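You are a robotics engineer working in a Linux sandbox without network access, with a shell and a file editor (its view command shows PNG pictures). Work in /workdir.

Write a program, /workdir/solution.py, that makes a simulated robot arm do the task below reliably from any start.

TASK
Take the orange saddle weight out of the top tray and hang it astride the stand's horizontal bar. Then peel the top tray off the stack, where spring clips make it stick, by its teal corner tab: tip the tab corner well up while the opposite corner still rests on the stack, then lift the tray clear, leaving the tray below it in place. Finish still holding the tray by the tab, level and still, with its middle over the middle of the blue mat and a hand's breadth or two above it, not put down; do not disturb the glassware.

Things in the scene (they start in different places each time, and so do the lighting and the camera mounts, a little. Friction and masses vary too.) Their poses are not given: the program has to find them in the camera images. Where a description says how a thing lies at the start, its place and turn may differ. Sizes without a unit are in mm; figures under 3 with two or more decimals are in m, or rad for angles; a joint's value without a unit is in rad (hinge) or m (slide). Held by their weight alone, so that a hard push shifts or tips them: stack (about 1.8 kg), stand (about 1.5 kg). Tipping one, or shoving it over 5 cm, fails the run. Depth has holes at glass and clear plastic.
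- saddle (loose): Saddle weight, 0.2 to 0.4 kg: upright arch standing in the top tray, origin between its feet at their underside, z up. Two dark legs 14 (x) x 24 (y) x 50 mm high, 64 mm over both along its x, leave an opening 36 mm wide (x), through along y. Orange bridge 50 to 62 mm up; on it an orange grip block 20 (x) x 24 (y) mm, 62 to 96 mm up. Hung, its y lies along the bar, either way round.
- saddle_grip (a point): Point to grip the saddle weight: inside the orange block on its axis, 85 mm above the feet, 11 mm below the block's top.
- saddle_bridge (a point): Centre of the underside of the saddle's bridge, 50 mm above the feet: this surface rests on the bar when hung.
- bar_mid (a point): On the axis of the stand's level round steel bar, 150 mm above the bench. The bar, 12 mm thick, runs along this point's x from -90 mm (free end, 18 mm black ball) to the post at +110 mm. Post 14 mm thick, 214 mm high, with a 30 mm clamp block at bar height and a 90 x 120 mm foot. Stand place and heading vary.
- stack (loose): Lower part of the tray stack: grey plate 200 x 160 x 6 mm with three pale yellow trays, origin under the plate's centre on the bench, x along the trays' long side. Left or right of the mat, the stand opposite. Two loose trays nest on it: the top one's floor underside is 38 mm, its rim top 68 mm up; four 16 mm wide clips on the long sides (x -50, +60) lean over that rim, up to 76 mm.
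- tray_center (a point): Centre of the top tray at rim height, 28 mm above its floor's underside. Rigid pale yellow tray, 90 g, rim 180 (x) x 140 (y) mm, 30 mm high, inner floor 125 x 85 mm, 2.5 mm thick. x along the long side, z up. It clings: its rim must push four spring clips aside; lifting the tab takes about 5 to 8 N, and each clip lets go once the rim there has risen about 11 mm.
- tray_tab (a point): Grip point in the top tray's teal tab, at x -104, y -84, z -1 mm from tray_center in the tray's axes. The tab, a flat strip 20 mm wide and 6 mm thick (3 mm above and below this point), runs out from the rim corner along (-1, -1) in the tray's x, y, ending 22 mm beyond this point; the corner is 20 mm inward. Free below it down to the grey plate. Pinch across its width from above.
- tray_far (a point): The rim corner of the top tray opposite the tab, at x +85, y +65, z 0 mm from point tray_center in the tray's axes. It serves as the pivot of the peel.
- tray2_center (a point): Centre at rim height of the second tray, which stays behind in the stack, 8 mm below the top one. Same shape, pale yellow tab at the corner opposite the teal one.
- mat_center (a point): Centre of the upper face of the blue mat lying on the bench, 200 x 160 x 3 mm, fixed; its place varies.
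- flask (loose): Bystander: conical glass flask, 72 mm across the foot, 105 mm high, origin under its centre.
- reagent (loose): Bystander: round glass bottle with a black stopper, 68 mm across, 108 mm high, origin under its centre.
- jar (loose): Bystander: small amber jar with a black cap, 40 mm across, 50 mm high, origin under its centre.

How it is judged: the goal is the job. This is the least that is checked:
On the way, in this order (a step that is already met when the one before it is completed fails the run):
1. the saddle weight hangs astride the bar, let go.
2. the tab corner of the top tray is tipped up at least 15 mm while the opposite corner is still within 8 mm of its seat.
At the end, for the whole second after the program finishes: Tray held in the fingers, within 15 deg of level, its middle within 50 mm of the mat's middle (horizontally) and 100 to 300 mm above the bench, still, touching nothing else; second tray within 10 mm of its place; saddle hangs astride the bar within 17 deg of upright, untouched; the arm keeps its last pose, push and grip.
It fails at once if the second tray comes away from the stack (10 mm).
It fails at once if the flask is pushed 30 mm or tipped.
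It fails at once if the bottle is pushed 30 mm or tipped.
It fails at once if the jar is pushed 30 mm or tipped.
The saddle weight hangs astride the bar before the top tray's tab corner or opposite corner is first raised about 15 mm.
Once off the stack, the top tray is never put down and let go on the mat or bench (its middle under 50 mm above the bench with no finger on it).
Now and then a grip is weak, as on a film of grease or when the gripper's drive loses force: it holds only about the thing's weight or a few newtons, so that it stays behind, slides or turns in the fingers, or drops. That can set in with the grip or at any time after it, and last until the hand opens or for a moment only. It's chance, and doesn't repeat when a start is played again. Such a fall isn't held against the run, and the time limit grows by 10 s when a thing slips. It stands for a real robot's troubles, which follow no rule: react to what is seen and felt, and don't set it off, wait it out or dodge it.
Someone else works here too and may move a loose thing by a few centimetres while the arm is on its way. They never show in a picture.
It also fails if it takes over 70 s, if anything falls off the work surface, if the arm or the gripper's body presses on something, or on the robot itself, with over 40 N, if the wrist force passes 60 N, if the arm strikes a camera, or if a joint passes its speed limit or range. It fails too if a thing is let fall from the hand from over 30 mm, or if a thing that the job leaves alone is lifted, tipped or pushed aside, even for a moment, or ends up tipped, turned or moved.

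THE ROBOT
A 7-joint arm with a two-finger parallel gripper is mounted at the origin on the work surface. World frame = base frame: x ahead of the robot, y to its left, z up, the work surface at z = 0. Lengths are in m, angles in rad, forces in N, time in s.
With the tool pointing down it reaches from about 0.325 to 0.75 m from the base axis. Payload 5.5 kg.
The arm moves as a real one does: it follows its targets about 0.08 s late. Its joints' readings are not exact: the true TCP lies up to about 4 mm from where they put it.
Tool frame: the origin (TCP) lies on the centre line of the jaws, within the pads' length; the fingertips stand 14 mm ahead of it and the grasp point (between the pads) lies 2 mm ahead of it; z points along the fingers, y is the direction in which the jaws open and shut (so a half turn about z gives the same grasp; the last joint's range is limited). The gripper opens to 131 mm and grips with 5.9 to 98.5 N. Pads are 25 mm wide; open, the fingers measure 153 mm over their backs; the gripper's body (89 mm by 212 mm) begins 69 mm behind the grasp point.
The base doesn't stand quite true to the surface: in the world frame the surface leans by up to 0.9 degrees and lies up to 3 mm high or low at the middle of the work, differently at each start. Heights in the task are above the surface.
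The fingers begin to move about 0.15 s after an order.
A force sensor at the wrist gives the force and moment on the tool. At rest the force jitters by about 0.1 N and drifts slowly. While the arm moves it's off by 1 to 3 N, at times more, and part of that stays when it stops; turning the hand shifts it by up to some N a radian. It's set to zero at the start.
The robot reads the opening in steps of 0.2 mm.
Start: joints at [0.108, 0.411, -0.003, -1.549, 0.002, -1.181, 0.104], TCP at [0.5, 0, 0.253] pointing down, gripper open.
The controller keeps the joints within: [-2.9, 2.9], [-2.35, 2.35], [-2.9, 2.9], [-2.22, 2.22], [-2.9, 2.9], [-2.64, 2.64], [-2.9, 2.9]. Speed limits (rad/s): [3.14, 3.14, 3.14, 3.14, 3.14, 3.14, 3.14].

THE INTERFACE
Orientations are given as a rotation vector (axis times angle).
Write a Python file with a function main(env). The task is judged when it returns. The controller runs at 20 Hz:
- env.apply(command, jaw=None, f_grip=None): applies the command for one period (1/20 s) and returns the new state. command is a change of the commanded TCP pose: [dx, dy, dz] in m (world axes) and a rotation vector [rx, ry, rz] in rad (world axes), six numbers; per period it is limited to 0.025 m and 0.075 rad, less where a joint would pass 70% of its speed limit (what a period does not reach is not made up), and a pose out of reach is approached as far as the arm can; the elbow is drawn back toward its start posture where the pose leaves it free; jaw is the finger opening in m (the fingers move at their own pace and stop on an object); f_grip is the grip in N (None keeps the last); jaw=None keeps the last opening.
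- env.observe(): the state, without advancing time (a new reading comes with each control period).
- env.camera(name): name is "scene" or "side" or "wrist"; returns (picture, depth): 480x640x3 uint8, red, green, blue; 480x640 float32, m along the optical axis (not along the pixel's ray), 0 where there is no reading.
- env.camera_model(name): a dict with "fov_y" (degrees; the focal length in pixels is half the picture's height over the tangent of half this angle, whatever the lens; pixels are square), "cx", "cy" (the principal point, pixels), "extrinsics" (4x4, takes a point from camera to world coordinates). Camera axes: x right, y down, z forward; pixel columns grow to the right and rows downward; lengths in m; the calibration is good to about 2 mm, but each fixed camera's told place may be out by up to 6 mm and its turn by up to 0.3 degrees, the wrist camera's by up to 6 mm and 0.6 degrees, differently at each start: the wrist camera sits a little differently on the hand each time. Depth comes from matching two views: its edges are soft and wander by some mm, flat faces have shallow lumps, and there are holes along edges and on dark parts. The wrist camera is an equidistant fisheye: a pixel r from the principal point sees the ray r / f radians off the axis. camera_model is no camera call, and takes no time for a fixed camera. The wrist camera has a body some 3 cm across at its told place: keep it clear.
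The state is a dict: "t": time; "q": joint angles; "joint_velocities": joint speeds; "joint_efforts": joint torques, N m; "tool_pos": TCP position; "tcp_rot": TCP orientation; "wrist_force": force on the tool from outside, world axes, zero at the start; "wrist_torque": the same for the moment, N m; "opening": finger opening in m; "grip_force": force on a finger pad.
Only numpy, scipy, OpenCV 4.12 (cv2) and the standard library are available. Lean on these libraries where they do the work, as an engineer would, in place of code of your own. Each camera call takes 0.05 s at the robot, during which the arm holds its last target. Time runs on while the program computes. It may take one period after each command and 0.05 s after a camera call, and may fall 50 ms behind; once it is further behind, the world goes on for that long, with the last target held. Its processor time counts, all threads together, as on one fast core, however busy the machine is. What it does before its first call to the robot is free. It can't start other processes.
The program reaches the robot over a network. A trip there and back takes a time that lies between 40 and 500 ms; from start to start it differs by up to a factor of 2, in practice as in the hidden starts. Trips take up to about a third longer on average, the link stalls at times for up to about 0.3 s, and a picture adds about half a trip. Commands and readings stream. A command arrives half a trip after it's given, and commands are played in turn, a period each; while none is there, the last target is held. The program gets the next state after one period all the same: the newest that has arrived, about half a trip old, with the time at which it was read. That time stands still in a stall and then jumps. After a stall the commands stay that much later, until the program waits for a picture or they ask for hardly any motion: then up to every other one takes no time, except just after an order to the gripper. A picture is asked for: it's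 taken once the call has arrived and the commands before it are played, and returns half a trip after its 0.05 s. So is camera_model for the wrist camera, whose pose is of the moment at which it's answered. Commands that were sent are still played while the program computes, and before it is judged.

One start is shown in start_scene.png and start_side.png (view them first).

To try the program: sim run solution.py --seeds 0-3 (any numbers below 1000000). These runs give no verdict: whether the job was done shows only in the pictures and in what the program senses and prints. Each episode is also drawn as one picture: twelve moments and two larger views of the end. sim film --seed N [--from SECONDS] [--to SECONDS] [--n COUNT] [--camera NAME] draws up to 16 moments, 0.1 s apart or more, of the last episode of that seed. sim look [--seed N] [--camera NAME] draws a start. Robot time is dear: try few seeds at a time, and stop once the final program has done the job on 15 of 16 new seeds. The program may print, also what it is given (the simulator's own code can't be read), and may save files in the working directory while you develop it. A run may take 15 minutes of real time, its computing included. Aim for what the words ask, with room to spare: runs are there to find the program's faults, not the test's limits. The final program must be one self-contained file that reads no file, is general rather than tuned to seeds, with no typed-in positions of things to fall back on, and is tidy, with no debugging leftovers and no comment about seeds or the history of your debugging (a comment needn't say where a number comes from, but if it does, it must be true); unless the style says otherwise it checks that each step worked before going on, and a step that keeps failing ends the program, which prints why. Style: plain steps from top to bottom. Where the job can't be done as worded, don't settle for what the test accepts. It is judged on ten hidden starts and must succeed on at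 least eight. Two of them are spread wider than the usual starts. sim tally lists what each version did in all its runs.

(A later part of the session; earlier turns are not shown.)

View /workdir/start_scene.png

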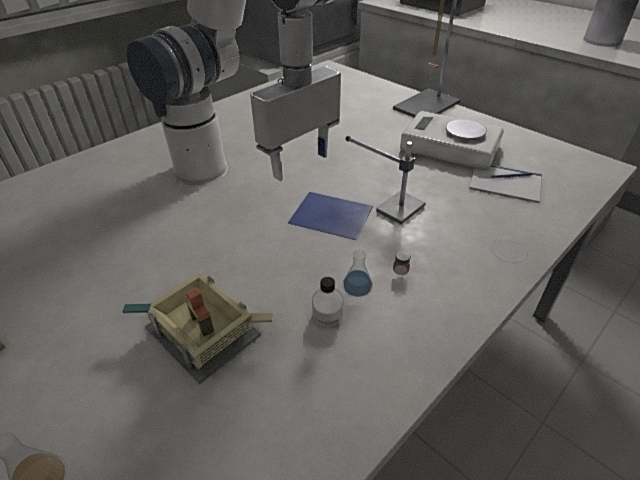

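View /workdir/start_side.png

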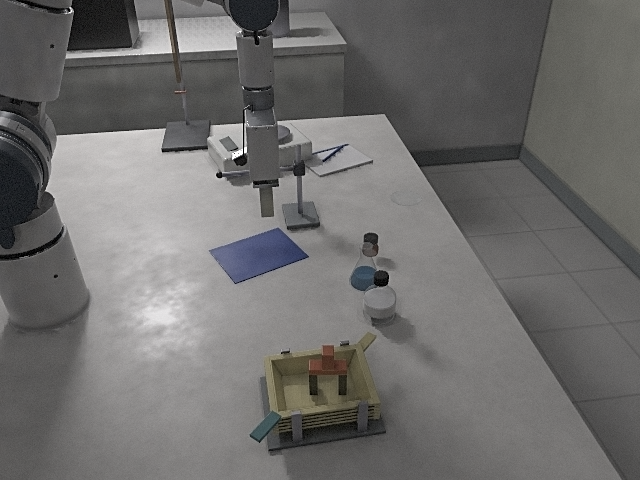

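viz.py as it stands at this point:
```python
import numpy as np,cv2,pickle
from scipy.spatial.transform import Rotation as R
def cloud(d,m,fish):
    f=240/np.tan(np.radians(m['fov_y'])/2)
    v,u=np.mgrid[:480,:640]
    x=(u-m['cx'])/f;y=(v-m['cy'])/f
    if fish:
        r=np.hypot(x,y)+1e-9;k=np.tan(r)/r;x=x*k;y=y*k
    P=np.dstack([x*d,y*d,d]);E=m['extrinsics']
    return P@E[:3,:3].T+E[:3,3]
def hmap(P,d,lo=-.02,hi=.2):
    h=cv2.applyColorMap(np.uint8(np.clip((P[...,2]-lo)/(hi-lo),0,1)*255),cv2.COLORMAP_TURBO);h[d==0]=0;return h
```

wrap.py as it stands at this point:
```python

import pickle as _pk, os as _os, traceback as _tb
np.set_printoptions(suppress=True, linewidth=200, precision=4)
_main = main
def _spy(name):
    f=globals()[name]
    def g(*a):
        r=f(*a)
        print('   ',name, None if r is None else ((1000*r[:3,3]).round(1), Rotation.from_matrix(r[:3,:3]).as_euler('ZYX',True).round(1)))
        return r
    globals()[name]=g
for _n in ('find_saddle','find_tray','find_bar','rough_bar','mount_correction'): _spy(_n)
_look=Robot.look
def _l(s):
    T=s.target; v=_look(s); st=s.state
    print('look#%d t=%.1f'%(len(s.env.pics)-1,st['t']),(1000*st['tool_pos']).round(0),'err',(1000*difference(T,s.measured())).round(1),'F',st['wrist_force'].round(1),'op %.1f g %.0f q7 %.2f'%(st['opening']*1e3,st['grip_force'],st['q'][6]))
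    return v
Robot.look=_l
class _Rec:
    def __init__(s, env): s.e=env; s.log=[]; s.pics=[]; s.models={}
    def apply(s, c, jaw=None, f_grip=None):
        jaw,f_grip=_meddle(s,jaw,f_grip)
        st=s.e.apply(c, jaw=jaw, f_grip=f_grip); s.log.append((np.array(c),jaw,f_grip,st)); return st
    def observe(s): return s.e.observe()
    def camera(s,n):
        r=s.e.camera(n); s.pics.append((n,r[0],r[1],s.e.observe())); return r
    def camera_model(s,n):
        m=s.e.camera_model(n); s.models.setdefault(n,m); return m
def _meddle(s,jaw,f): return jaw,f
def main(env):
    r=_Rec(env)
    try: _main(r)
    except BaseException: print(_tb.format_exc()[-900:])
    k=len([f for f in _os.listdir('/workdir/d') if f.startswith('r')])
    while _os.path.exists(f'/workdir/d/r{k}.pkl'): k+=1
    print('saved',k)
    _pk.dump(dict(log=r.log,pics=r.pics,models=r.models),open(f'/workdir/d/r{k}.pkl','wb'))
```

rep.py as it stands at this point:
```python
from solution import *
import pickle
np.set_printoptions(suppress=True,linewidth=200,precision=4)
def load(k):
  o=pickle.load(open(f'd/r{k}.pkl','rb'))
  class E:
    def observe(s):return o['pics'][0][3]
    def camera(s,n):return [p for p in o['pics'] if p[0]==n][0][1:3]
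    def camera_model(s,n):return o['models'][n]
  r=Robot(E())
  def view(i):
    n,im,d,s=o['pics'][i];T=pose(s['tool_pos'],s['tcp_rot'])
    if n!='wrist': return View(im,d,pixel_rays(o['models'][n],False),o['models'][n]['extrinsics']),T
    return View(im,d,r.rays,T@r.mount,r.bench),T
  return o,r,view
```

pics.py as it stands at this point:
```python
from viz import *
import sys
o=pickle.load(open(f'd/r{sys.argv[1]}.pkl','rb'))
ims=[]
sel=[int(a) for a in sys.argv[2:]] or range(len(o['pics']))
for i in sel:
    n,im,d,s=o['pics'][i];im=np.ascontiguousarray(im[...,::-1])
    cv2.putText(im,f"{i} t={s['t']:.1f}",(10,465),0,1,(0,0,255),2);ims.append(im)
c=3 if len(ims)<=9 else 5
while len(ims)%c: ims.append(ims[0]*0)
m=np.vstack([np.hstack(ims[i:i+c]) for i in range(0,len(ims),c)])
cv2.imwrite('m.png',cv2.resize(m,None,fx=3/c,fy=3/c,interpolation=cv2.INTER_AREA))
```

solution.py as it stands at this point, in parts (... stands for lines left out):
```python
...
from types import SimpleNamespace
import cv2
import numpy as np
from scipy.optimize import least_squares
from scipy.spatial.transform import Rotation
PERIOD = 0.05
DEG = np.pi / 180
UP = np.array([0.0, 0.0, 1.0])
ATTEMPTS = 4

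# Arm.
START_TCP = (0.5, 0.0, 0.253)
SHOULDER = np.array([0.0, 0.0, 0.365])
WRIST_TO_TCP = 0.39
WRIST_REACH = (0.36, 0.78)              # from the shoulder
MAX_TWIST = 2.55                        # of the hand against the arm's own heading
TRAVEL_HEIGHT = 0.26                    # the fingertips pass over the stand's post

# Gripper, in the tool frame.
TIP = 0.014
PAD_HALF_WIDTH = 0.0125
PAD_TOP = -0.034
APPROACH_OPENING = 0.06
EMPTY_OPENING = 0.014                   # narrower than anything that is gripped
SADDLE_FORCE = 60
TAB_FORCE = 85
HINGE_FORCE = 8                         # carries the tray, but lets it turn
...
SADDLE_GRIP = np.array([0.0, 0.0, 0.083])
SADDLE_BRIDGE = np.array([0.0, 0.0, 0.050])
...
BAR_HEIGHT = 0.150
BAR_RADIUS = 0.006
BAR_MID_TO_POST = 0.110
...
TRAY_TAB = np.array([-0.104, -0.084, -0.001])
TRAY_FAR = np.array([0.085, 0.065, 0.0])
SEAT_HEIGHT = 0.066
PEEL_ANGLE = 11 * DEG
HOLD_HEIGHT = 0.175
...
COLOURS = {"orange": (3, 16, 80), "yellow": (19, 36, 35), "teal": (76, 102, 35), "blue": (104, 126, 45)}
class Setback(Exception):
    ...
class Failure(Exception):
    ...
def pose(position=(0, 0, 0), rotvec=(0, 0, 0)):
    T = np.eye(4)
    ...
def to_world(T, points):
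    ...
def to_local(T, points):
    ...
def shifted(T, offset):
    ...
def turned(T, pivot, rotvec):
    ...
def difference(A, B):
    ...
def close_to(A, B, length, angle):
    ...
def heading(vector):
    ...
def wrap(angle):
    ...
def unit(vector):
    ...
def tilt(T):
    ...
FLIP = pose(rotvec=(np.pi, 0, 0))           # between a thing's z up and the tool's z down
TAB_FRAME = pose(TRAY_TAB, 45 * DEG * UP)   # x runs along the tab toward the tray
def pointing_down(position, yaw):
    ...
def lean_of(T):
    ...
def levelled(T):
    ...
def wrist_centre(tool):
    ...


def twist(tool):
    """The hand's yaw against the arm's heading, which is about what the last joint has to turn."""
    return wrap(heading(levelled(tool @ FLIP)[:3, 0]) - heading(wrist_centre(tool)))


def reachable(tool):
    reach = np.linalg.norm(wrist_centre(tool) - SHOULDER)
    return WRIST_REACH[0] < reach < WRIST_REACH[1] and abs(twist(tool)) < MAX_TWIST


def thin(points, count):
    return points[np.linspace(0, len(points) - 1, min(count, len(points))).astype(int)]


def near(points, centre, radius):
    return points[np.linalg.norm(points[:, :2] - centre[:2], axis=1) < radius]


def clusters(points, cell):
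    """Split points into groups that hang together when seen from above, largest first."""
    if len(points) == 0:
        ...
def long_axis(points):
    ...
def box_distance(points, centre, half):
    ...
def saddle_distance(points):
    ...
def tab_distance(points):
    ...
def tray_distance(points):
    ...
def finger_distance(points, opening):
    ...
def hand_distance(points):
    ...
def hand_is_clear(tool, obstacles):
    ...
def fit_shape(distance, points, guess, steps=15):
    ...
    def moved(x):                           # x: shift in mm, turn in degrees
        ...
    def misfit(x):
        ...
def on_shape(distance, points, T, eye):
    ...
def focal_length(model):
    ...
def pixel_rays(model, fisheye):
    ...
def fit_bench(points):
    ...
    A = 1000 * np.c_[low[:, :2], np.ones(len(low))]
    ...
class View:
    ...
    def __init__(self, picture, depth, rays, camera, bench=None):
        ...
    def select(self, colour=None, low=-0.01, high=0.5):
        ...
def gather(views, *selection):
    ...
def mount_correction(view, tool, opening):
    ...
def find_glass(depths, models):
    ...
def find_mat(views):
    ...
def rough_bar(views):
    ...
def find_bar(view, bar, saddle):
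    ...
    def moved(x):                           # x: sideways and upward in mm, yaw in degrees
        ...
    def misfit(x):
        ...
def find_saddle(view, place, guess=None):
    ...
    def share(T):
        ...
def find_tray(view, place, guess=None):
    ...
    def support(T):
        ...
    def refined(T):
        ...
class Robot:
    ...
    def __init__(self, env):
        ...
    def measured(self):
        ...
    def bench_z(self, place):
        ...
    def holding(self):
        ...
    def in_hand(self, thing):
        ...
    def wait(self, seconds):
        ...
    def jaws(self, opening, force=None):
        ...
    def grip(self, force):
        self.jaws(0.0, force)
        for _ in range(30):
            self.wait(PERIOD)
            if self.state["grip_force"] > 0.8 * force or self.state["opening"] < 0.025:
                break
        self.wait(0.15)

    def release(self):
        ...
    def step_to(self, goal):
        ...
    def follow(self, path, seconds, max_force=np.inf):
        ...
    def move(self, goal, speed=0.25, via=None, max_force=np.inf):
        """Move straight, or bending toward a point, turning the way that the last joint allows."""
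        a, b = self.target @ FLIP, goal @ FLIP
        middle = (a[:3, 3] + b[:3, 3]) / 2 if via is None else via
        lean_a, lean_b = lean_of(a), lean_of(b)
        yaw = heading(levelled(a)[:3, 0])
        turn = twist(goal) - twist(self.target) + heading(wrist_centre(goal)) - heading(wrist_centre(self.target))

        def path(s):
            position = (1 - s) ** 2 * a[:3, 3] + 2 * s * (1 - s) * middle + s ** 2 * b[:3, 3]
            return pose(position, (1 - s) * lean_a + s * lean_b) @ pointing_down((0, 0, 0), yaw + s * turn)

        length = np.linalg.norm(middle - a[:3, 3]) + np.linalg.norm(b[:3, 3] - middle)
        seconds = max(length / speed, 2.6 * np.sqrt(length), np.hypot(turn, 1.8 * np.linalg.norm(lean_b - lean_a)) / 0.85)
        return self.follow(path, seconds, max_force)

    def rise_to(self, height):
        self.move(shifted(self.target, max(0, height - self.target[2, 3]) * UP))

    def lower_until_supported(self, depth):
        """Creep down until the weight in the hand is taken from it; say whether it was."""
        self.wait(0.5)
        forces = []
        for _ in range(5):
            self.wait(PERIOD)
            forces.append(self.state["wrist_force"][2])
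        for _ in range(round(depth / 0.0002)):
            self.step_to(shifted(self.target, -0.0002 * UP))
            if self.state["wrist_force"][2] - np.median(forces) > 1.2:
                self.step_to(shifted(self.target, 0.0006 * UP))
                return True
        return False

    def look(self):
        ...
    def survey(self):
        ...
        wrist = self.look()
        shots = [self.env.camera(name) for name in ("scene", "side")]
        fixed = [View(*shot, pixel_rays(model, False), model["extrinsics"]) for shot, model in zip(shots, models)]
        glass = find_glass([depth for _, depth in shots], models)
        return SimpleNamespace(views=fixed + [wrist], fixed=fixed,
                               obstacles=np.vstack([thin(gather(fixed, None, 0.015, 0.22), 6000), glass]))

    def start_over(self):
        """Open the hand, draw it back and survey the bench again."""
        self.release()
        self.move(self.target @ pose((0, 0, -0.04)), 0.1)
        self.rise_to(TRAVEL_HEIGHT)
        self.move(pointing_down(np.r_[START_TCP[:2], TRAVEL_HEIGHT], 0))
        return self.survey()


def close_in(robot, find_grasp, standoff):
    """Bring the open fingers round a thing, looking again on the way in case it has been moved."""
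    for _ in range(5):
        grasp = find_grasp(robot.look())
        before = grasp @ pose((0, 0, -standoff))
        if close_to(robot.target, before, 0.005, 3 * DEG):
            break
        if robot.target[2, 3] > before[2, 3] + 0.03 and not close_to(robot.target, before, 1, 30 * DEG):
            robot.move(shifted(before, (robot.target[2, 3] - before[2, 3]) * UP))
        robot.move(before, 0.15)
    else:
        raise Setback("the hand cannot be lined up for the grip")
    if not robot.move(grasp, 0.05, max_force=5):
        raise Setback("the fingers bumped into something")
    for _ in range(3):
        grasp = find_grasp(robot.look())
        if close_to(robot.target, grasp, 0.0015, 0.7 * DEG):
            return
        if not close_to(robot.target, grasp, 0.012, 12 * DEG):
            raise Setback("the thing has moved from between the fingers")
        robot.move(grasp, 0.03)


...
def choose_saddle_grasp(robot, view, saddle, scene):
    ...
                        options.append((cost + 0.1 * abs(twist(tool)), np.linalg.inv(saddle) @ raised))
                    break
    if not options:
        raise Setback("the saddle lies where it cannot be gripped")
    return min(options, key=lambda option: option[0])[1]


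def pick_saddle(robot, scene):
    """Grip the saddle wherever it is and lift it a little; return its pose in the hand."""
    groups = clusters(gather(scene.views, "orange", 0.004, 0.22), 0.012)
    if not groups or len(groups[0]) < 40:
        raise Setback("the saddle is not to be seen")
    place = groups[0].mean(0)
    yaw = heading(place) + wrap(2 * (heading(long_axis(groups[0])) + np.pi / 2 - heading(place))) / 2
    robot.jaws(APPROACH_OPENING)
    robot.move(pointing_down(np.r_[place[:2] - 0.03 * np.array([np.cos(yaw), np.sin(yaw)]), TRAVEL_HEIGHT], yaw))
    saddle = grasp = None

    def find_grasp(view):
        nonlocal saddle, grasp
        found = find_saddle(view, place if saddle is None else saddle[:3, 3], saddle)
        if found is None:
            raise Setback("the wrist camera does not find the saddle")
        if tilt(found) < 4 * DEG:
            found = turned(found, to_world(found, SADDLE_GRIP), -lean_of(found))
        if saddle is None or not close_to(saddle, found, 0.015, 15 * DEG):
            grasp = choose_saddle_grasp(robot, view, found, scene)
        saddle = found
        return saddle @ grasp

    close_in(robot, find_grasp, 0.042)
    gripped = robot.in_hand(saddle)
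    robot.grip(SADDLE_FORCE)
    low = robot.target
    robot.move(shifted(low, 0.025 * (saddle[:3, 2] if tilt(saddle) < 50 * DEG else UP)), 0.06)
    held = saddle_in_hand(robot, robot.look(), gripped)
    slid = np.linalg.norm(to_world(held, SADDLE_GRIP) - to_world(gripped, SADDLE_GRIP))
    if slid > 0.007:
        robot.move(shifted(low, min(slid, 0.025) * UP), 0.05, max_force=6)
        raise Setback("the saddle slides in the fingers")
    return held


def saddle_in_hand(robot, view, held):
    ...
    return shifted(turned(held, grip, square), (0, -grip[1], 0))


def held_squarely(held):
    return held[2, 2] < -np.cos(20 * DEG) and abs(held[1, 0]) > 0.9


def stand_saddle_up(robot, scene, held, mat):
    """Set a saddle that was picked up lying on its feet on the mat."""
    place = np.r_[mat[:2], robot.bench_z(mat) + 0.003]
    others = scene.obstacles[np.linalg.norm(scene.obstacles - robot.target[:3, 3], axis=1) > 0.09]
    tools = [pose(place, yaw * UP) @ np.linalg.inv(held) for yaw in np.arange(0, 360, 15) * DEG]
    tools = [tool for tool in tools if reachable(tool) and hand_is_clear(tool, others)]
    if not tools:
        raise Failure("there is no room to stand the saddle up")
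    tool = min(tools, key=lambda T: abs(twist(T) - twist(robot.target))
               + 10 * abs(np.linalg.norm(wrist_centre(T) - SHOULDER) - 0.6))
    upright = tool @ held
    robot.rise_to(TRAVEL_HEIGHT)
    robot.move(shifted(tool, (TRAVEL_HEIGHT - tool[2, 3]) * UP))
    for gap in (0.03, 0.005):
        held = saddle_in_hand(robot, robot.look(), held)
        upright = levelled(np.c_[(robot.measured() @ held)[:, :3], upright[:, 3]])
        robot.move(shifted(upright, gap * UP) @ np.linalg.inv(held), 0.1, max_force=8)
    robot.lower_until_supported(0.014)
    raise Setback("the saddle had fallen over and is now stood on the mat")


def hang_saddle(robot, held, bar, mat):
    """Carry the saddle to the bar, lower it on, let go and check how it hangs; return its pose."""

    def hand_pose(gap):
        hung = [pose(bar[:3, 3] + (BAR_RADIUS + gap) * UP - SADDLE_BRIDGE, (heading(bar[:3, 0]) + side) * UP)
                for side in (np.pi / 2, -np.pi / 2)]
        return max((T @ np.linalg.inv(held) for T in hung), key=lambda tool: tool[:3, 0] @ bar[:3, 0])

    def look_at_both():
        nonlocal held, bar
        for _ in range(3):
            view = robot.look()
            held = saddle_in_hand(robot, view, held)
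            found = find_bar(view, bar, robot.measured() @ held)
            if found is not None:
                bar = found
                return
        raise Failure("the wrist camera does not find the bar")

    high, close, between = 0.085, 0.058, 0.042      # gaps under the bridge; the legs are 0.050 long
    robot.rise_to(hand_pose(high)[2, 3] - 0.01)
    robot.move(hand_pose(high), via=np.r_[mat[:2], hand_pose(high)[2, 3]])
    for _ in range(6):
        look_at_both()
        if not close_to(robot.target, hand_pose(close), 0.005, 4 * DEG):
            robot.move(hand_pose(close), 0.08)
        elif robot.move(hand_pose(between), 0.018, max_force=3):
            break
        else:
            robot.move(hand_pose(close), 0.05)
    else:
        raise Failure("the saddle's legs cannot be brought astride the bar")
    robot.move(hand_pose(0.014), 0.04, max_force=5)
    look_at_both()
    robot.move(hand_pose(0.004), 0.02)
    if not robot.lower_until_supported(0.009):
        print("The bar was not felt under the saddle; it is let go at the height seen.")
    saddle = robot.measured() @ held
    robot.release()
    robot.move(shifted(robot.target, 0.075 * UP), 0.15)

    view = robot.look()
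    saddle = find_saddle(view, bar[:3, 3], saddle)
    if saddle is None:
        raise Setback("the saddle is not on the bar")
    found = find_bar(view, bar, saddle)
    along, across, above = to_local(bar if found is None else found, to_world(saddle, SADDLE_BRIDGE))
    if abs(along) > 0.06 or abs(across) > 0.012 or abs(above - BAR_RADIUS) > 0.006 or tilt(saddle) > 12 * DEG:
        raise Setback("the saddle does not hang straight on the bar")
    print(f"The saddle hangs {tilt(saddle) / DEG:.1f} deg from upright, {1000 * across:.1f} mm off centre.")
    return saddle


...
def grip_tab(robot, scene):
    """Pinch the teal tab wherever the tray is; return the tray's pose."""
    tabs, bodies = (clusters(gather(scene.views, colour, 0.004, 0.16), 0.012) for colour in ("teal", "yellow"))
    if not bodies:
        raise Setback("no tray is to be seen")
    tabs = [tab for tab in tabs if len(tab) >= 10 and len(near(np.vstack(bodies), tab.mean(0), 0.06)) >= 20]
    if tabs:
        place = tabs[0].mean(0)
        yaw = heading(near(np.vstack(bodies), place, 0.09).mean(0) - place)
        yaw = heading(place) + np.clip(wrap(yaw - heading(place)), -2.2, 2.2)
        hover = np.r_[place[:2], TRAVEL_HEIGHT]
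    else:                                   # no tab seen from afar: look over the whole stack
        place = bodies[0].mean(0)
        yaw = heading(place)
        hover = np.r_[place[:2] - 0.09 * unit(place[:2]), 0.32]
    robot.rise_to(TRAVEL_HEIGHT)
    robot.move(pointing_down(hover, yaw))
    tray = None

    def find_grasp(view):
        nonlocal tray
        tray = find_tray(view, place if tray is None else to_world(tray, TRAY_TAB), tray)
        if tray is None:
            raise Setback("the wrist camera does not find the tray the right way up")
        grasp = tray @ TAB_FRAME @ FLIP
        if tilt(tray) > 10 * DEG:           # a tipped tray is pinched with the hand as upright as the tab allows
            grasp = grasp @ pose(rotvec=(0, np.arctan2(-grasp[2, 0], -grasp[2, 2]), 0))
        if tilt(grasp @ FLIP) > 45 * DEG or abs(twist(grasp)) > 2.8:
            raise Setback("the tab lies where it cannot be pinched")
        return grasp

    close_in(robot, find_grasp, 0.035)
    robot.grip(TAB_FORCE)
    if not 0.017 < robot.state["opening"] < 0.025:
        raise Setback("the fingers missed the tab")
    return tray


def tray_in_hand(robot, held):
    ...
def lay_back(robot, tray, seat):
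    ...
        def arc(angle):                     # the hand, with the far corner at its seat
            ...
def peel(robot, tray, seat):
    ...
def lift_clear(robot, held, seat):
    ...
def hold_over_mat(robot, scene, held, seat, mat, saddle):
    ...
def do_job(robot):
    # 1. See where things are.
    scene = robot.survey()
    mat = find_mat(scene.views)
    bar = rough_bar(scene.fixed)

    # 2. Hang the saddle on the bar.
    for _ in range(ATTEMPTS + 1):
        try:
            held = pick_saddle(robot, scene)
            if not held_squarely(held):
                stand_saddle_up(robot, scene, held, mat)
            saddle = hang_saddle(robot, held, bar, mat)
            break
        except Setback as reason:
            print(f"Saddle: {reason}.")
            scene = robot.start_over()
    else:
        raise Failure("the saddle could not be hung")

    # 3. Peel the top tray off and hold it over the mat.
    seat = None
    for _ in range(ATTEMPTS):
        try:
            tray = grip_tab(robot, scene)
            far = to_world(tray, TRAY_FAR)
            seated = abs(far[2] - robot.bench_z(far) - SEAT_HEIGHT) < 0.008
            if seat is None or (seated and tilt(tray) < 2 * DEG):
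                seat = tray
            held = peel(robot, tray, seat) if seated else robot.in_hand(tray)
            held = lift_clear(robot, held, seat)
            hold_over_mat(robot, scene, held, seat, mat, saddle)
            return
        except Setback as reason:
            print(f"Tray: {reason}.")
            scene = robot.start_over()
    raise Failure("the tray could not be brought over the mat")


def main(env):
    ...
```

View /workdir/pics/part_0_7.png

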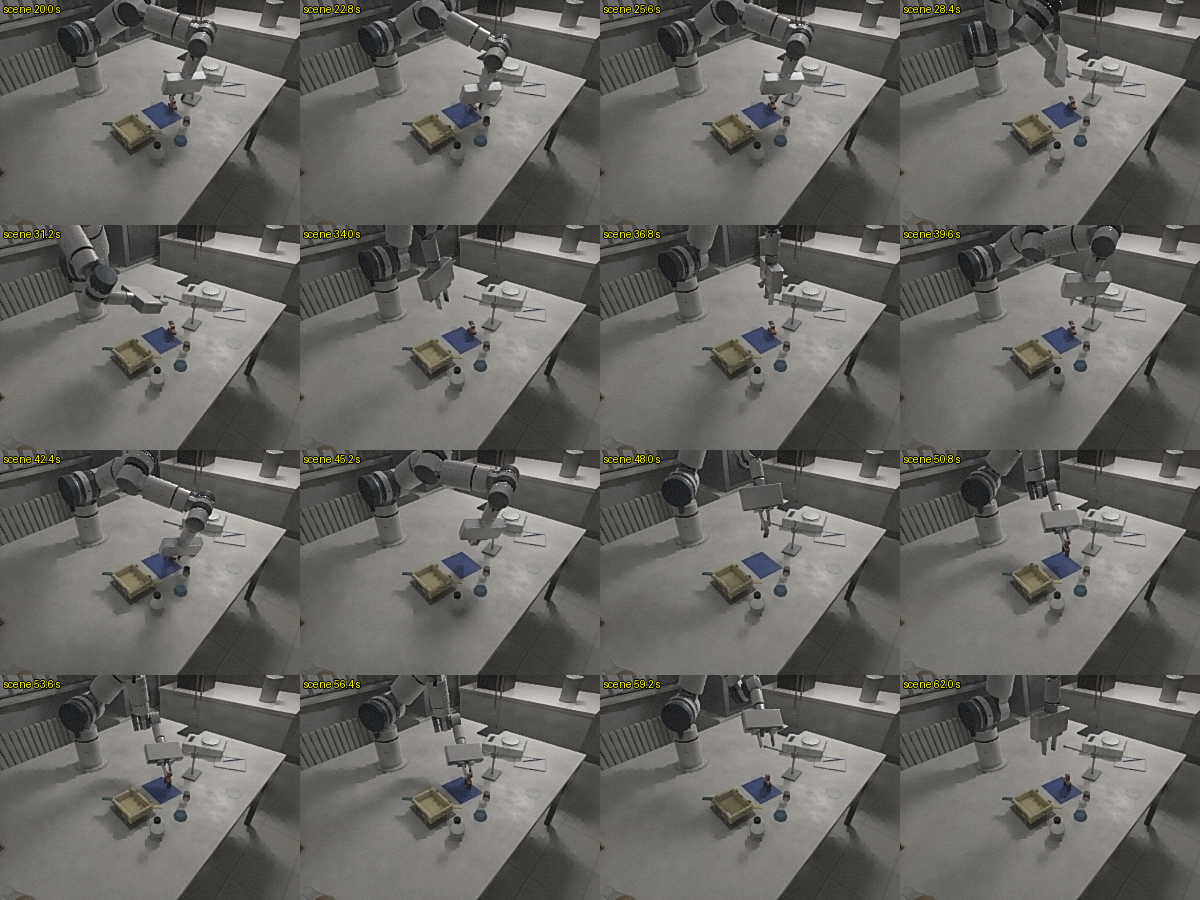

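```bash
cd /workdir; rm d/r6.pkl; python3 - <<'E'
s=open('solution.py').read()
def rep(a,b):
    global s
    assert s.count(a)==1,a
    s=s.replace(a,b)
rep('''WRIST_TO_TCP = 0.39
WRIST_REACH = (0.36, 0.78)              # from the shoulder
MAX_TWIST = 2.55                        # of the hand against the arm's own heading
''','''UPPER_ARM, FOREARM, WRIST_TO_TCP = 0.50, 0.33, 0.39
WRIST_REACH = (0.36, 0.79)              # from the shoulder
MAX_TWIST = 2.6                         # of the last joint, with room to spare
''')
rep('''def reachable(tool):
    reach = np.linalg.norm(wrist_centre(tool) - SHOULDER)
    return WRIST_REACH[0] < reach < WRIST_REACH[1] and abs(twist(tool)) < MAX_TWIST
''','''def reachable(tool):
    """Whether the arm can take this pose with its elbow up, by a rough model of it."""
    span = wrist_centre(tool) - SHOULDER
    reach = np.linalg.norm(span)
    if not WRIST_REACH[0] < reach < WRIST_REACH[1] or abs(twist(tool)) > MAX_TWIST:
        return False
    pitch = np.arccos(span[2] / reach) + np.arccos((reach ** 2 + FOREARM ** 2 - UPPER_ARM ** 2) / (2 * reach * FOREARM))
    forearm = Rotation.from_euler("ZY", (heading(span), pitch - 0.19))     # its axis is set off from the elbow
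    roll, bend, spin = (forearm.inv() * Rotation.from_matrix(tool[:3, :3])).as_euler("ZYZ")
    return abs(roll) < 1.7 and 0.45 < bend < 2.4 and abs(wrap(spin - np.pi)) < MAX_TWIST
''')
rep('''        self.jaws(0.0, force)
        for _ in range(30):
            self.wait(PERIOD)
            if self.state["grip_force"] > 0.8 * force or self.state["opening"] < 0.025:
                break
        self.wait(0.15)
''','''        """Close the fingers and check that they hold something firmly; a weak grip is taken again."""
        for _ in range(3):
            self.jaws(0.0, force)
            for _ in range(30):
                self.wait(PERIOD)
                if self.state["grip_force"] > 0.5 * force or self.state["opening"] < 0.026:
                    break
            for _ in range(10):
                self.wait(PERIOD)
                if not self.holding():
                    raise Setback("the fingers closed on nothing")
                if self.state["grip_force"] > 0.5 * force:
                    return
            print("The grip is weak; gripping again.")
            self.release()
        raise Setback("the grip stays weak")
''')
rep('''    def lower_until_supported(self, depth):''','''    def lower_until_supported(self, depth, speed):''')
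rep('''        for _ in range(round(depth / 0.0002)):
            self.step_to(shifted(self.target, -0.0002 * UP))
            if self.state["wrist_force"][2] - np.median(forces) > 1.2:
                self.step_to(shifted(self.target, 0.0006 * UP))
''','''        step = speed * PERIOD * UP
        for _ in range(round(depth / step[2])):
            self.step_to(shifted(self.target, -step))
            if self.state["wrist_force"][2] - np.median(forces) > 1.2:
                self.step_to(shifted(self.target, 3 * step))      # the steps that were still on their way
''')
rep("lower_until_supported(0.009)","lower_until_supported(0.009, 0.004)")
rep('''        seconds = max(length / speed, 2.6 * np.sqrt(length), np.hypot(turn, 1.8 * np.linalg.norm(lean_b - lean_a)) / 0.85)
''','''        angle = np.hypot(turn, 1.5 * np.linalg.norm(lean_b - lean_a))
        seconds = max(length / speed, 2.6 * np.sqrt(length), angle / 0.9)
''')
rep('''    def start_over(self):
        """Open the hand, draw it back and survey the bench again."""
        self.release()
        self.move(self.target @ pose((0, 0, -0.04)), 0.1)
        self.rise_to(TRAVEL_HEIGHT)
''','''    def withdraw(self):
        """Open the hand, draw it back along the fingers and raise it."""
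        self.release()
        if self.target[2, 3] < TRAVEL_HEIGHT - 0.02:
            self.move(self.target @ pose((0, 0, -0.04)), 0.1)
        self.rise_to(TRAVEL_HEIGHT)

    def start_over(self):
        self.withdraw()
''')
rep('''        self.move(shifted(self.target, max(0, height - self.target[2, 3]) * UP))
''','''        if height > self.target[2, 3]:
            self.move(shifted(self.target, (height - self.target[2, 3]) * UP))

    def hover(self, place, yaw, height=TRAVEL_HEIGHT):
        """Point down over a place, or as near to it as the arm reaches."""
        reach = np.clip(np.linalg.norm(place[:2]), 0.34, 0.70)
        self.move(pointing_down(np.r_[reach * unit(place[:2]), height], yaw))
''')
rep("self.move(pointing_down(np.r_[START_TCP[:2], TRAVEL_HEIGHT], 0))","self.hover(np.array(START_TCP), 0)")
rep("def close_in(robot, find_grasp, standoff):","def close_in(robot, find_grasp, standoff, tolerance):")
rep("if close_to(robot.target, grasp, 0.0015, 0.7 * DEG):","if close_to(robot.target, grasp, *tolerance):")
rep("if close_to(robot.target, before, 0.005, 3 * DEG):","if close_to(robot.target, before, 0.006, 5 * DEG):")
rep("close_in(robot, find_grasp, 0.042)","close_in(robot, find_grasp, 0.042, (0.0025, 2.5 * DEG))")
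rep("close_in(robot, find_grasp, 0.035)","close_in(robot, find_grasp, 0.035, (0.0015, 0.7 * DEG))")
a=s.index("def pick_saddle(");b=s.index("    saddle = grasp = None")
s=s[:a]+'''def rough_saddle(views):
    """Roughly where the saddle is, and the heading of its bridge."""
    groups = clusters(gather(views, "orange", 0.004, 0.22), 0.012)
    if not groups or len(groups[0]) < 40:
        raise Setback("the saddle is not to be seen")
    return groups[0].mean(0), heading(long_axis(groups[0]))


def pick_saddle(robot, scene, place, bridge_heading):
    """Grip the saddle, however it lies, and lift it a little; return its pose in the hand."""
    yaw = heading(place) + wrap(2 * (bridge_heading + np.pi / 2 - heading(place))) / 2
    robot.jaws(APPROACH_OPENING)
    robot.hover(place - 0.03 * np.array([np.cos(yaw), np.sin(yaw), 0]), yaw)
'''+s[b:]
rep('''    held = saddle_in_hand(robot, robot.look(), gripped)
    slid = np.linalg.norm(to_world(held, SADDLE_GRIP) - to_world(gripped, SADDLE_GRIP))
    if slid > 0.007:
        robot.move(shifted(low, min(slid, 0.025) * UP), 0.05, max_force=6)
        raise Setback("the saddle slides in the fingers")
    return held
''','''    held = saddle_in_hand(robot, robot.look(), gripped)
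    slid = np.linalg.norm(to_world(held, SADDLE_GRIP) - to_world(gripped, SADDLE_GRIP))
    if slid > 0.007 or not close_to(held, gripped, 1, 12 * DEG) or robot.state["grip_force"] < 0.3 * SADDLE_FORCE:
        robot.move(shifted(low, min(slid, 0.025) * UP), 0.03, max_force=5)
        raise Setback("the saddle is not firm in the fingers")
    return held
''')
a=s.index("def stand_saddle_up(");b=s.index("def hang_saddle(")
s=s[:a]+'''def stand_saddle_up(robot, scene, held, mat):
    """Set a saddle that was picked up lying on its feet on the mat; return its place and its bridge's heading."""
    others = scene.obstacles[np.linalg.norm(scene.obstacles - robot.target[:3, 3], axis=1) > 0.09]
    tools = [pose(mat, yaw * UP) @ np.linalg.inv(held) for yaw in np.arange(0, 360, 15) * DEG]
    tools = [tool for tool in tools if reachable(tool) and hand_is_clear(tool, others)]
    if not tools:
        raise Failure("there is no room to stand the saddle up")
    upright = min(tools, key=lambda tool: abs(twist(tool) - twist(robot.target))) @ held
    robot.rise_to(0.22)
    robot.move(shifted(upright, 0.135 * UP) @ np.linalg.inv(held))
    robot.move(shifted(upright, 0.035 * UP) @ np.linalg.inv(held))
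    held = saddle_in_hand(robot, robot.look(), held)
    robot.move(shifted(upright, 0.009 * UP) @ np.linalg.inv(held), 0.04, max_force=8)
    robot.lower_until_supported(0.016, 0.01)
    robot.withdraw()
    print("The saddle had fallen over and is stood up on the mat.")
    return to_world(upright, SADDLE_BRIDGE), heading(upright[:3, 0])


'''+s[b:]
rep("robot.move(hand_pose(high), via=","robot.move(hand_pose(high), 0.22, via=")
rep('''            held = pick_saddle(robot, scene)
            if not held_squarely(held):
                stand_saddle_up(robot, scene, held, mat)
''','''            held = pick_saddle(robot, scene, *rough_saddle(scene.views))
            while not held_squarely(held):
                held = pick_saddle(robot, scene, *stand_saddle_up(robot, scene, held, mat))
''')
rep("        hover = np.r_[place[:2], TRAVEL_HEIGHT]\n","        robot.hover(place, yaw)\n")
rep('''        yaw = heading(place)
        hover = np.r_[place[:2] - 0.09 * unit(place[:2]), 0.32]
    robot.rise_to(TRAVEL_HEIGHT)
    robot.move(pointing_down(hover, yaw))
''','''        robot.hover(place - 0.09 * unit(place), heading(place), 0.32)
''')
rep('''    if not 0.017 < robot.state["opening"] < 0.025:
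        raise Setback("the fingers missed the tab")
''','''    if robot.state["opening"] > 0.025:
        raise Setback("the fingers caught more than the tab")
''')
rep("    robot.move(shifted(robot.target, 0.075 * UP), 0.15)","    robot.move(shifted(robot.target, 0.08 * UP), 0.15)")
open('solution.py','w').write(s)
s=open('wrap.py').read()
rep("_pk.dump(dict(log=r.log,pics=r.pics,","_pk.dump(dict(log=r.log,pics=[(n,cv2.imencode('.jpg',i,[1,98,cv2.IMWRITE_JPEG_SAMPLING_FACTOR,cv2.IMWRITE_JPEG_SAMPLING_FACTOR_444])[1],np.uint16(np.clip(d*2e4,0,65535)),s) for n,i,d,s in r.pics],")
rep("print(_tb.format_exc()[-900:])","print(_tb.format_exc()[-500:])")
open('wrap.py','w').write(s)
E
cat >> viz.py <<'E'
def rd(k):
    o=pickle.load(open(f'd/r{k}.pkl','rb'))
    if o['pics'][0][2].dtype==np.uint16: o['pics']=[(n,cv2.imdecode(i,1),np.float32(d/2e4),s) for n,i,d,s in o['pics']]
    return o
E
sed -i "s/o=pickle.load(open(f'd\/r{sys.argv\[1\]}.pkl','rb'))/o=rd(sys.argv[1])/" pics.py
sed -i "s/  o=pickle.load(open(f'd\/r{k}.pkl','rb'))/  from viz import rd;o=rd(k)/" rep.py
python3 - <<'E'
from rep import *
o=pickle.load(open('d/r1.pkl','rb'))
for l in o['log'][::60]:
    s=l[3];tool=pose(s['tool_pos'],s['tcp_rot']);span=wrist_centre(tool)-SHOULDER;reach=np.linalg.norm(span)
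    pitch = np.arccos(span[2] / reach) + np.arccos((reach ** 2 + FOREARM ** 2 - UPPER_ARM ** 2) / (2 * reach * FOREARM))
    f=Rotation.from_euler("ZY", (heading(span), pitch - 0.19));a=(f.inv() * Rotation.from_matrix(tool[:3, :3])).as_euler("ZYZ")
    print(a[:2],wrap(a[2]-np.pi).round(2),s['q'][4:],reachable(tool))
E
mk(){ (cat solution.py wrap.py inj.py; echo "PLAN=$1") > dev.py; }; mk "[('hold_over_mat',18,'drop',5)]"; sim run dev.py --seeds 8 | grep -v "find_saddle\|find_bar"; mk "[('hold_over_mat',12,'weak',0)]"; sim run dev.py --seeds 9 | grep -v "find_saddle\|find_bar"
```

```text
[0.001  1.2113] -0.0 [ 0.0027 -1.1811  0.1039] True
[0.0001 1.184 ] 0.92 [ 0.0305 -1.1501  0.9828] True
[-0.0001  1.0983] 0.87 [-0.0482 -1.0557  0.9931] True
[-0.0056  1.2134] 0.69 [-0.0821 -1.1759  0.8713] True
[-0.0039  1.0246] 0.67 [-0.0355 -1.0005  0.8059] True
[-0.0024  1.184 ] 0.67 [-0.0021 -1.1562  0.7791] True
[0.0001 1.3344] -1.4 [-0.04   -1.2895 -1.2758] True
[0.0194 0.8496] -1.42 [-0.0212 -0.8198 -1.2924] True
[-0.2005  1.1271] -1.17 [-0.1858 -1.0634 -1.0872] True
[0.0107 0.8899] -1.16 [ 0.0298 -0.8909 -1.0537] True
seed 8: ran (60.93 s, 0.39 s of it while the program computed)
  peaks (forces smoothed over 0.04 s; joint_speed as a share of its limit): {'wrist_N': 7.72, 'joint_speed': 0.51}; upsets: ['stand was moved 16 mm at 14.8 s']
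  printed:
        mount_correction (array([2.4, 1. , 3.5]), array([-0.3,  0. ,  0. ]))
    look#1 t=0.9 [500.   1. 252.] err [ 0.   1.1 -0.7  1.6  0.3  0.7] F [ 0.  -0.1 -0. ] op 131.1 g 0 q7 0.10
        rough_bar (array([ 602.4, -332.9,  151.2]), array([-4.4,  0. ,  0. ]))
    look#4 t=3.6 [535. 250. 259.] err [ 0.3  0.5 -1.2 -0.1  0.7  0.1] F [-0.3  0.6 -0.3] op 60.0 g 0 q7 1.50
    look#5 t=5.0 [549. 234. 163.] err [-0.2  0.1 -0.8 -0.2  0.5  2.2] F [-0.4  0.5 -0.1] op 60.0 g 0 q7 1.33
    look#6 t=6.5 [550. 233. 121.] err [-0.3 -0.2 -1.3 -0.6  1.3 -0.1] F [-0.2  0.4  0. ] op 60.0 g 0 q7 1.34
    look#7 t=8.1 [550. 234. 148.] err [ 0.2  0.2  0.1  0.5 -1.   0.1] F [-0.1  0.5 -3.3] op 19.8 g 60 q7 1.35
    look#8 t=12.2 [ 602. -332.  273.] err [ 0.2  0.9  0.  -0.3 -0.3  1.4] F [-0.3 -0.3 -3.5] op 19.8 g 60 q7 -0.25
    look#9 t=13.2 [ 602. -324.  244.] err [ 0.  -0.1 -0.6  0.   0.2  0. ] F [ 0.1  0.1 -3.5] op 19.8 g 60 q7 -0.26
    look#10 t=15.4 [ 602. -323.  201.] err [-0.1  0.1 -0.5  0.   0.2 -0.6] F [-0.2  0.1 -3.3] op 19.8 g 60 q7 -0.26
    look#11 t=20.4 [ 589. -314.  266.] err [-0.2  0.2 -1.   0.6  0.6  0.4] F [-0.1 -0.2  0.1] op 60.0 g 0 q7 -0.26
    The saddle hangs 0.3 deg from upright, 1.1 mm off centre.
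    look#12 t=22.9 [466. 136. 260.] err [-0.2 -0.3 -0.4 -0.4 -0.2 -0.2] F [ 0.7 -0.2  0.1] op 60.0 g 0 q7 -0.48
        find_tray (array([548. , 234.5,  65.6]), array([10.3,  0.1, -0. ]))
    look#13 t=24.6 [460. 133.  99.] err [-0.3 -0.3 -0.6 -0.5 -0.2  0.5] F [ 0.7 -0.1 -0.1] op 60.0 g 0 q7 -0.52
        find_tray (array([548.7, 234.9,  66.2]), array([10.7, -0. , -0. ]))
    look#14 t=25.9 [461. 133.  64.] err [-0.8 -0.2 -0.8 -0.2  0.6  0. ] F [ 0.9 -0.1  0. ] op 60.0 g 0 q7 -0.55
        find_tray (array([548.9, 235.1,  66.4]), array([10.6,  0. , -0. ]))
    look#15 t=29.0 [465. 137. 112.] err [-0.   0.1 -0.5 -0.1 -0.   0.3] F [ 0.7 -0.  -0. ] op 0.5 g 0 q7 -0.47
    Tray: the tab has slipped from the fingers.
    look#16 t=32.7 [500.   0. 260.] err [-0.1  0.4 -0.3  1.2 -0.2 -0.3] F [-0.1 -0.2  0.1] op 60.0 g 0 q7 0.04
    look#19 t=34.9 [466. 134. 261.] err [-0.3 -0.9  0.7 -2.1 -2.5  2. ] F [ 0.7 -0.2 -0.1] op 60.0 g 0 q7 -0.54
        find_tray (array([548.8, 232.6,  66.2]), array([10.7,  0. , -0.1]))
    look#20 t=36.6 [462. 131. 100.] err [-0.2 -0.1 -0.3 -0.  -0.3  0.1] F [ 0.8 -0.1  0.1] op 60.0 g 0 q7 -0.59
        find_tray (array([548.1, 234.4,  66.1]), array([11. ,  0. , -0.1]))
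    look#21 t=38.0 [461. 132.  65.] err [-0.9 -0.4 -0.5 -0.4  0.6 -0. ] F [ 0.5 -0.1  0.1] op 60.0 g 0 q7 -0.60
        find_tray (array([548. , 234.6,  66. ]), array([10.9,  0. , -0. ]))
    look#22 t=41.1 [465. 136. 111.] err [-0.   0.7 -0.7 -0.3  0.2  1.1] F [ 0.1 -3.6  0.1] op 19.0 g 85 q7 -0.48
        find_tray (array([550.1, 236.6,  86.8]), array([10.4,  8.7, -7. ]))
    The tab is 47 mm up, the far corner 0.1 mm.
    look#23 t=42.8 [465. 136. 151.] err [ 0.2  0.1 -0.6  0.2  0.   1. ] F [ 0.9 -0.1 -1. ] op 19.0 g 85 q7 -0.49
        find_tray (array([549.6, 236.3, 125.7]), array([10.5,  9.2, -7.3]))
    look#24 t=43.7 [464. 133. 173.] err [ 0.7 -0.4  0.3  0.3 -1.3 -0.6] F [ 0.8 -0.1 -0.9] op 19.0 g 85 q7 -0.61
        find_tray (array([550.5, 235.8, 174.4]), array([11.3, -0.2,  0. ]))
    INJECT hold_over_mat drop 44.6167
    look#25 t=45.7 [ 479. -100.  172.] err [-0.3  0.9 -1.1  0.9  0.9  1.7] F [ 0.8  0.  -0.2] op 0.5 g 0 q7 -1.12
    Tray: the tab has slipped from the fingers.
    look#26 t=49.1 [500.   1. 260.] err [ 0.3  0.7 -0.2  1.4 -0.2 -0.3] F [ 0.  -0.1 -0.3] op 60.0 g 0 q7 0.05
    look#29 t=51.4 [472. -81. 258.] err [-1.2 -0.6 -1.6 -2.   3.5  1.7] F [ 0.8 -0.1  0.1] op 60.0 g 0 q7 -1.17
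        find_tray (array([545. ,  24.1,  31.1]), array([17.4, -0.1, -0.2]))
    look#30 t=53.3 [471. -87.  65.] err [-0.2  0.1 -0.3 -0.1 -0.3  0.1] F [ 0.8 -0.1 -0.3] op 60.0 g 0 q7 -1.18
        find_tray (array([544.2,  26. ,  30.4]), array([17.4,  0.1, -0.1]))
    look#31 t=54.6 [469. -85.  29.] err [-0.8  0.1 -0.6  0.   0.7 -0. ] F [ 0.9 -0.1  0. ] op 60.0 g 0 q7 -1.19
        find_tray (array([544.8,  26.3,  31.3]), array([17.5, -0.1, -0.1]))
    look#32 t=56.9 [470. -85.  70.] err [ 0.3 -0.1 -0.1 -0.1 -0.9 -0.2] F [ 0.9 -0.5 -0.9] op 19.0 g 85 q7 -1.20
        find_tray (array([545.1,  26.3,  71.1]), array([17.7,  0.1, -0.4]))
    look#33 t=58.4 [470. -86. 172.] err [-0.3 -1.1  0.3 -0.9 -1.1 -2.2] F [ 0.7 -0.3 -1.1] op 19.0 g 85 q7 -1.19
        find_tray (array([544.8,  25. , 174.6]), array([17.3,  0. , -0. ]))
    look#34 t=59.4 [ 491. -110.  171.] err [ 0.2 -0.  -1.1  0.2  0.9  0.5] F [ 1.  -0.1 -0.8] op 19.0 g 85 q7 -1.23
        find_tray (array([566. ,   2. , 173.2]), array([17.4,  0.1,  0.1]))
    The tray is held 0.1 deg from level, 174 mm above the bench and 0 mm from the mat's middle.
    Done.
    saved 6
seed 8 drawn, picture: /workdir/pics/film_10_8.png
1 run
seed 9: ran (60.18 s, 0.43 s of it while the program computed)
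  peaks (forces smoothed over 0.04 s; joint_speed as a share of its limit): {'wrist_N': 7.29, 'joint_speed': 0.49}; upsets: ['stand was moved 22 mm at 13.9 s']
  printed:
        mount_correction (array([ 0.4, -3.6,  4.5]), array([-0.,  0.,  0.]))
    look#1 t=0.7 [496.   1. 247.] err [-4.   0.6 -6.1  0.2 13.4  0.6] F [-0.1 -0.4  0.4] op 131.1 g 0 q7 0.10
        rough_bar (array([545.9, 311.3, 150.3]), array([10.1,  0. ,  0. ]))
    look#4 t=3.0 [ 601. -172.  265.] err [  4.2  -0.4   5.1 -12.4  -2.7  -0.2] F [-0.4 -0.5  0.3] op 60.0 g 0 q7 1.05
    look#5 t=4.4 [ 612. -203.  170.] err [  3.5  -0.4   3.6 -12.5   0.6  -0.2] F [-0.4 -0.1  0.5] op 60.0 g 0 q7 1.16
    look#6 t=5.8 [ 611. -204.  128.] err [  3.2  -0.3   3.  -12.1   1.3  -0.4] F [-0.1 -0.5  0.5] op 60.0 g 0 q7 1.18
    look#7 t=7.2 [ 613. -204.  156.] err [  5.1  -0.9   6.1 -13.6  -4.5  -0.7] F [-0.2 -0.8 -3.3] op 19.8 g 60 q7 1.19
    look#8 t=11.2 [546. 312. 280.] err [-1.   0.4 -0.3 -2.6 -0.4  1. ] F [-0.1 -0.3 -3.4] op 19.8 g 60 q7 0.58
    look#9 t=12.1 [550. 310. 250.] err [-1.8 -0.1 -1.  -3.3  1.5  0.7] F [ 0.1 -0.1 -3.6] op 19.8 g 60 q7 0.51
    look#10 t=14.4 [550. 310. 206.] err [-2.4 -0.4 -1.7 -3.9  2.8  0.6] F [ 0.3 -0.3 -3.7] op 19.8 g 60 q7 0.48
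    look#11 t=19.2 [532. 300. 272.] err [-1.3  0.2 -1.2 -2.4  1.5  0. ] F [-0.  -0.6  0.1] op 60.0 g 0 q7 0.46
    The saddle hangs 1.6 deg from upright, -0.8 mm off centre.
    look#12 t=22.2 [ 522. -289.  260.] err [-1.2  0.3  0.  -2.  -2.  -0.1] F [0.2 0.2 0.4] op 60.0 g 0 q7 -1.33
        find_tray (array([ 609.4, -193.3,   67.5]), array([10.1,  0. ,  0.1]))
    look#13 t=23.8 [ 521. -294.  101.] err [-1.   0.3 -0.9 -1.7 -0.6  0.8] F [ 0.1 -0.1  0.2] op 60.0 g 0 q7 -1.33
        find_tray (array([ 608.3, -194.3,   67.5]), array([10.1,  0. ,  0.2]))
    look#14 t=25.0 [ 519. -295.   66.] err [-1.4  0.4 -0.8 -1.8 -0.5  0.3] F [-0.1 -0.1  0.4] op 60.0 g 0 q7 -1.34
        find_tray (array([ 608.4, -194.5,   67.5]), array([10.3,  0. ,  0.1]))
    look#15 t=28.1 [ 522. -292.  113.] err [-1.1 -0.3 -0.3 -3.2 -1.   0.1] F [ 0.8 -1.6 -0.3] op 19.0 g 85 q7 -1.16
        find_tray (array([ 610.1, -192.9,   88.5]), array([ 9.1,  8.7, -7.1]))
    The tab is 47 mm up, the far corner 0.1 mm.
    look#16 t=29.6 [ 523. -292.  153.] err [-0.9  0.4 -0.6 -1.4 -1.2  1.4] F [-0.  -0.3 -0.4] op 19.0 g 85 q7 -1.17
        find_tray (array([ 609.5, -192. ,  127.4]), array([ 9.5,  9.2, -7.1]))
    look#17 t=30.5 [ 521. -294.  176.] err [-0.5 -0.5  2.1 -4.4 -4.4  0.4] F [-0.2 -0.  -0.1] op 19.0 g 85 q7 -1.35
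        find_tray (array([ 609.1, -192.4,  177.2]), array([10.2, -0.2, -0.3]))
    INJECT hold_over_mat weak 31.0583
    look#18 t=33.1 [389.  46. 173.] err [-2.1 -0.2  0.1 -1.4 -2.2 -2. ] F [-0.1 -0.3 -0.3] op 20.0 g 6 q7 -0.73
        find_tray (array([460.8, 125.8,  82.8]), array([  1.3,  28.9, -31.1]))
    look#19 t=34.3 [390.  47. 220.] err [-1.1  0.5 -0.1 -0.9 -2.3 -1.3] F [-0.1 -0.1 -0.7] op 20.0 g 6 q7 -0.73
        find_tray (array([447.9, 103.8, 106.9]), array([ -6.5,  36.1, -47. ]))
    look#20 t=36.1 [390.  46. 373.] err [-1.3  0.1 -0.5 -1.9 -1.2  0. ] F [-0.2  0.1 -0.7] op 20.0 g 6 q7 -0.72
        find_tray (array([446.3, 103.3, 258.6]), array([ -6.6,  36.4, -47.4]))
    Tray: the tray shifted in the fingers and is laid back on the stack.
    look#21 t=47.8 [499.  -1. 260.] err [-1.4 -0.8 -0.  -3.1  0.5 -1.7] F [-0.1 -0.5  0.3] op 60.0 g 0 q7 0.08
    look#24 t=50.0 [ 527. -283.  260.] err [-1.4  0.2 -0.4 -1.  -1.8 -1.3] F [-0.2 -0.   0.2] op 60.0 g 0 q7 -1.20
        find_tray (array([ 619.2, -191.3,   79. ]), array([ 7.3, -0. ,  0.1]))
    look#25 t=51.5 [ 525. -288.  112.] err [-1.3 -0.  -0.8 -2.9  0.2  1.6] F [-0.1  0.   0.1] op 60.0 g 0 q7 -1.26
        find_tray (array([ 618.2, -192.2,   78.8]), array([7.5, 0.1, 0.1]))
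    look#26 t=52.8 [ 524. -289.   77.] err [-1.6  0.5 -0.7 -1.7 -0.3  0.4] F [-0.   0.   0.2] op 60.0 g 0 q7 -1.27
        find_tray (array([ 618.5, -192. ,   78.8]), array([ 7.1, -0. ,  0.1]))
    look#27 t=54.8 [ 525. -289.  117.] err [-1.3  0.3 -0.3 -2.4 -0.9  0.3] F [-0.2 -0.1 -0.6] op 19.0 g 85 q7 -1.28
        find_tray (array([ 618. , -191.6,  118.6]), array([ 7.3,  0.1, -0.2]))
    look#28 t=56.0 [ 524. -289.  174.] err [-0.8  0.2  0.3 -2.2 -2.4  0.1] F [-0.1  0.  -0.4] op 19.0 g 85 q7 -1.28
        find_tray (array([ 617.3, -191.4,  175.4]), array([ 7.3, -0.1, -0.1]))
    look#29 t=58.7 [384.  50. 173.] err [-2.  -0.3  0.4 -1.2 -2.8 -2.3] F [ 0.1  0.1 -0.4] op 19.0 g 85 q7 -0.67
        find_tray (array([477.7, 146.8, 175. ]), array([ 7.2, -0.1, -0.1]))
    The tray is held 0.1 deg from level, 176 mm above the bench and 2 mm from the mat's middle.
    Done.
    saved 7
seed 9 drawn, picture: /workdir/pics/film_11_9.png
1 run
```

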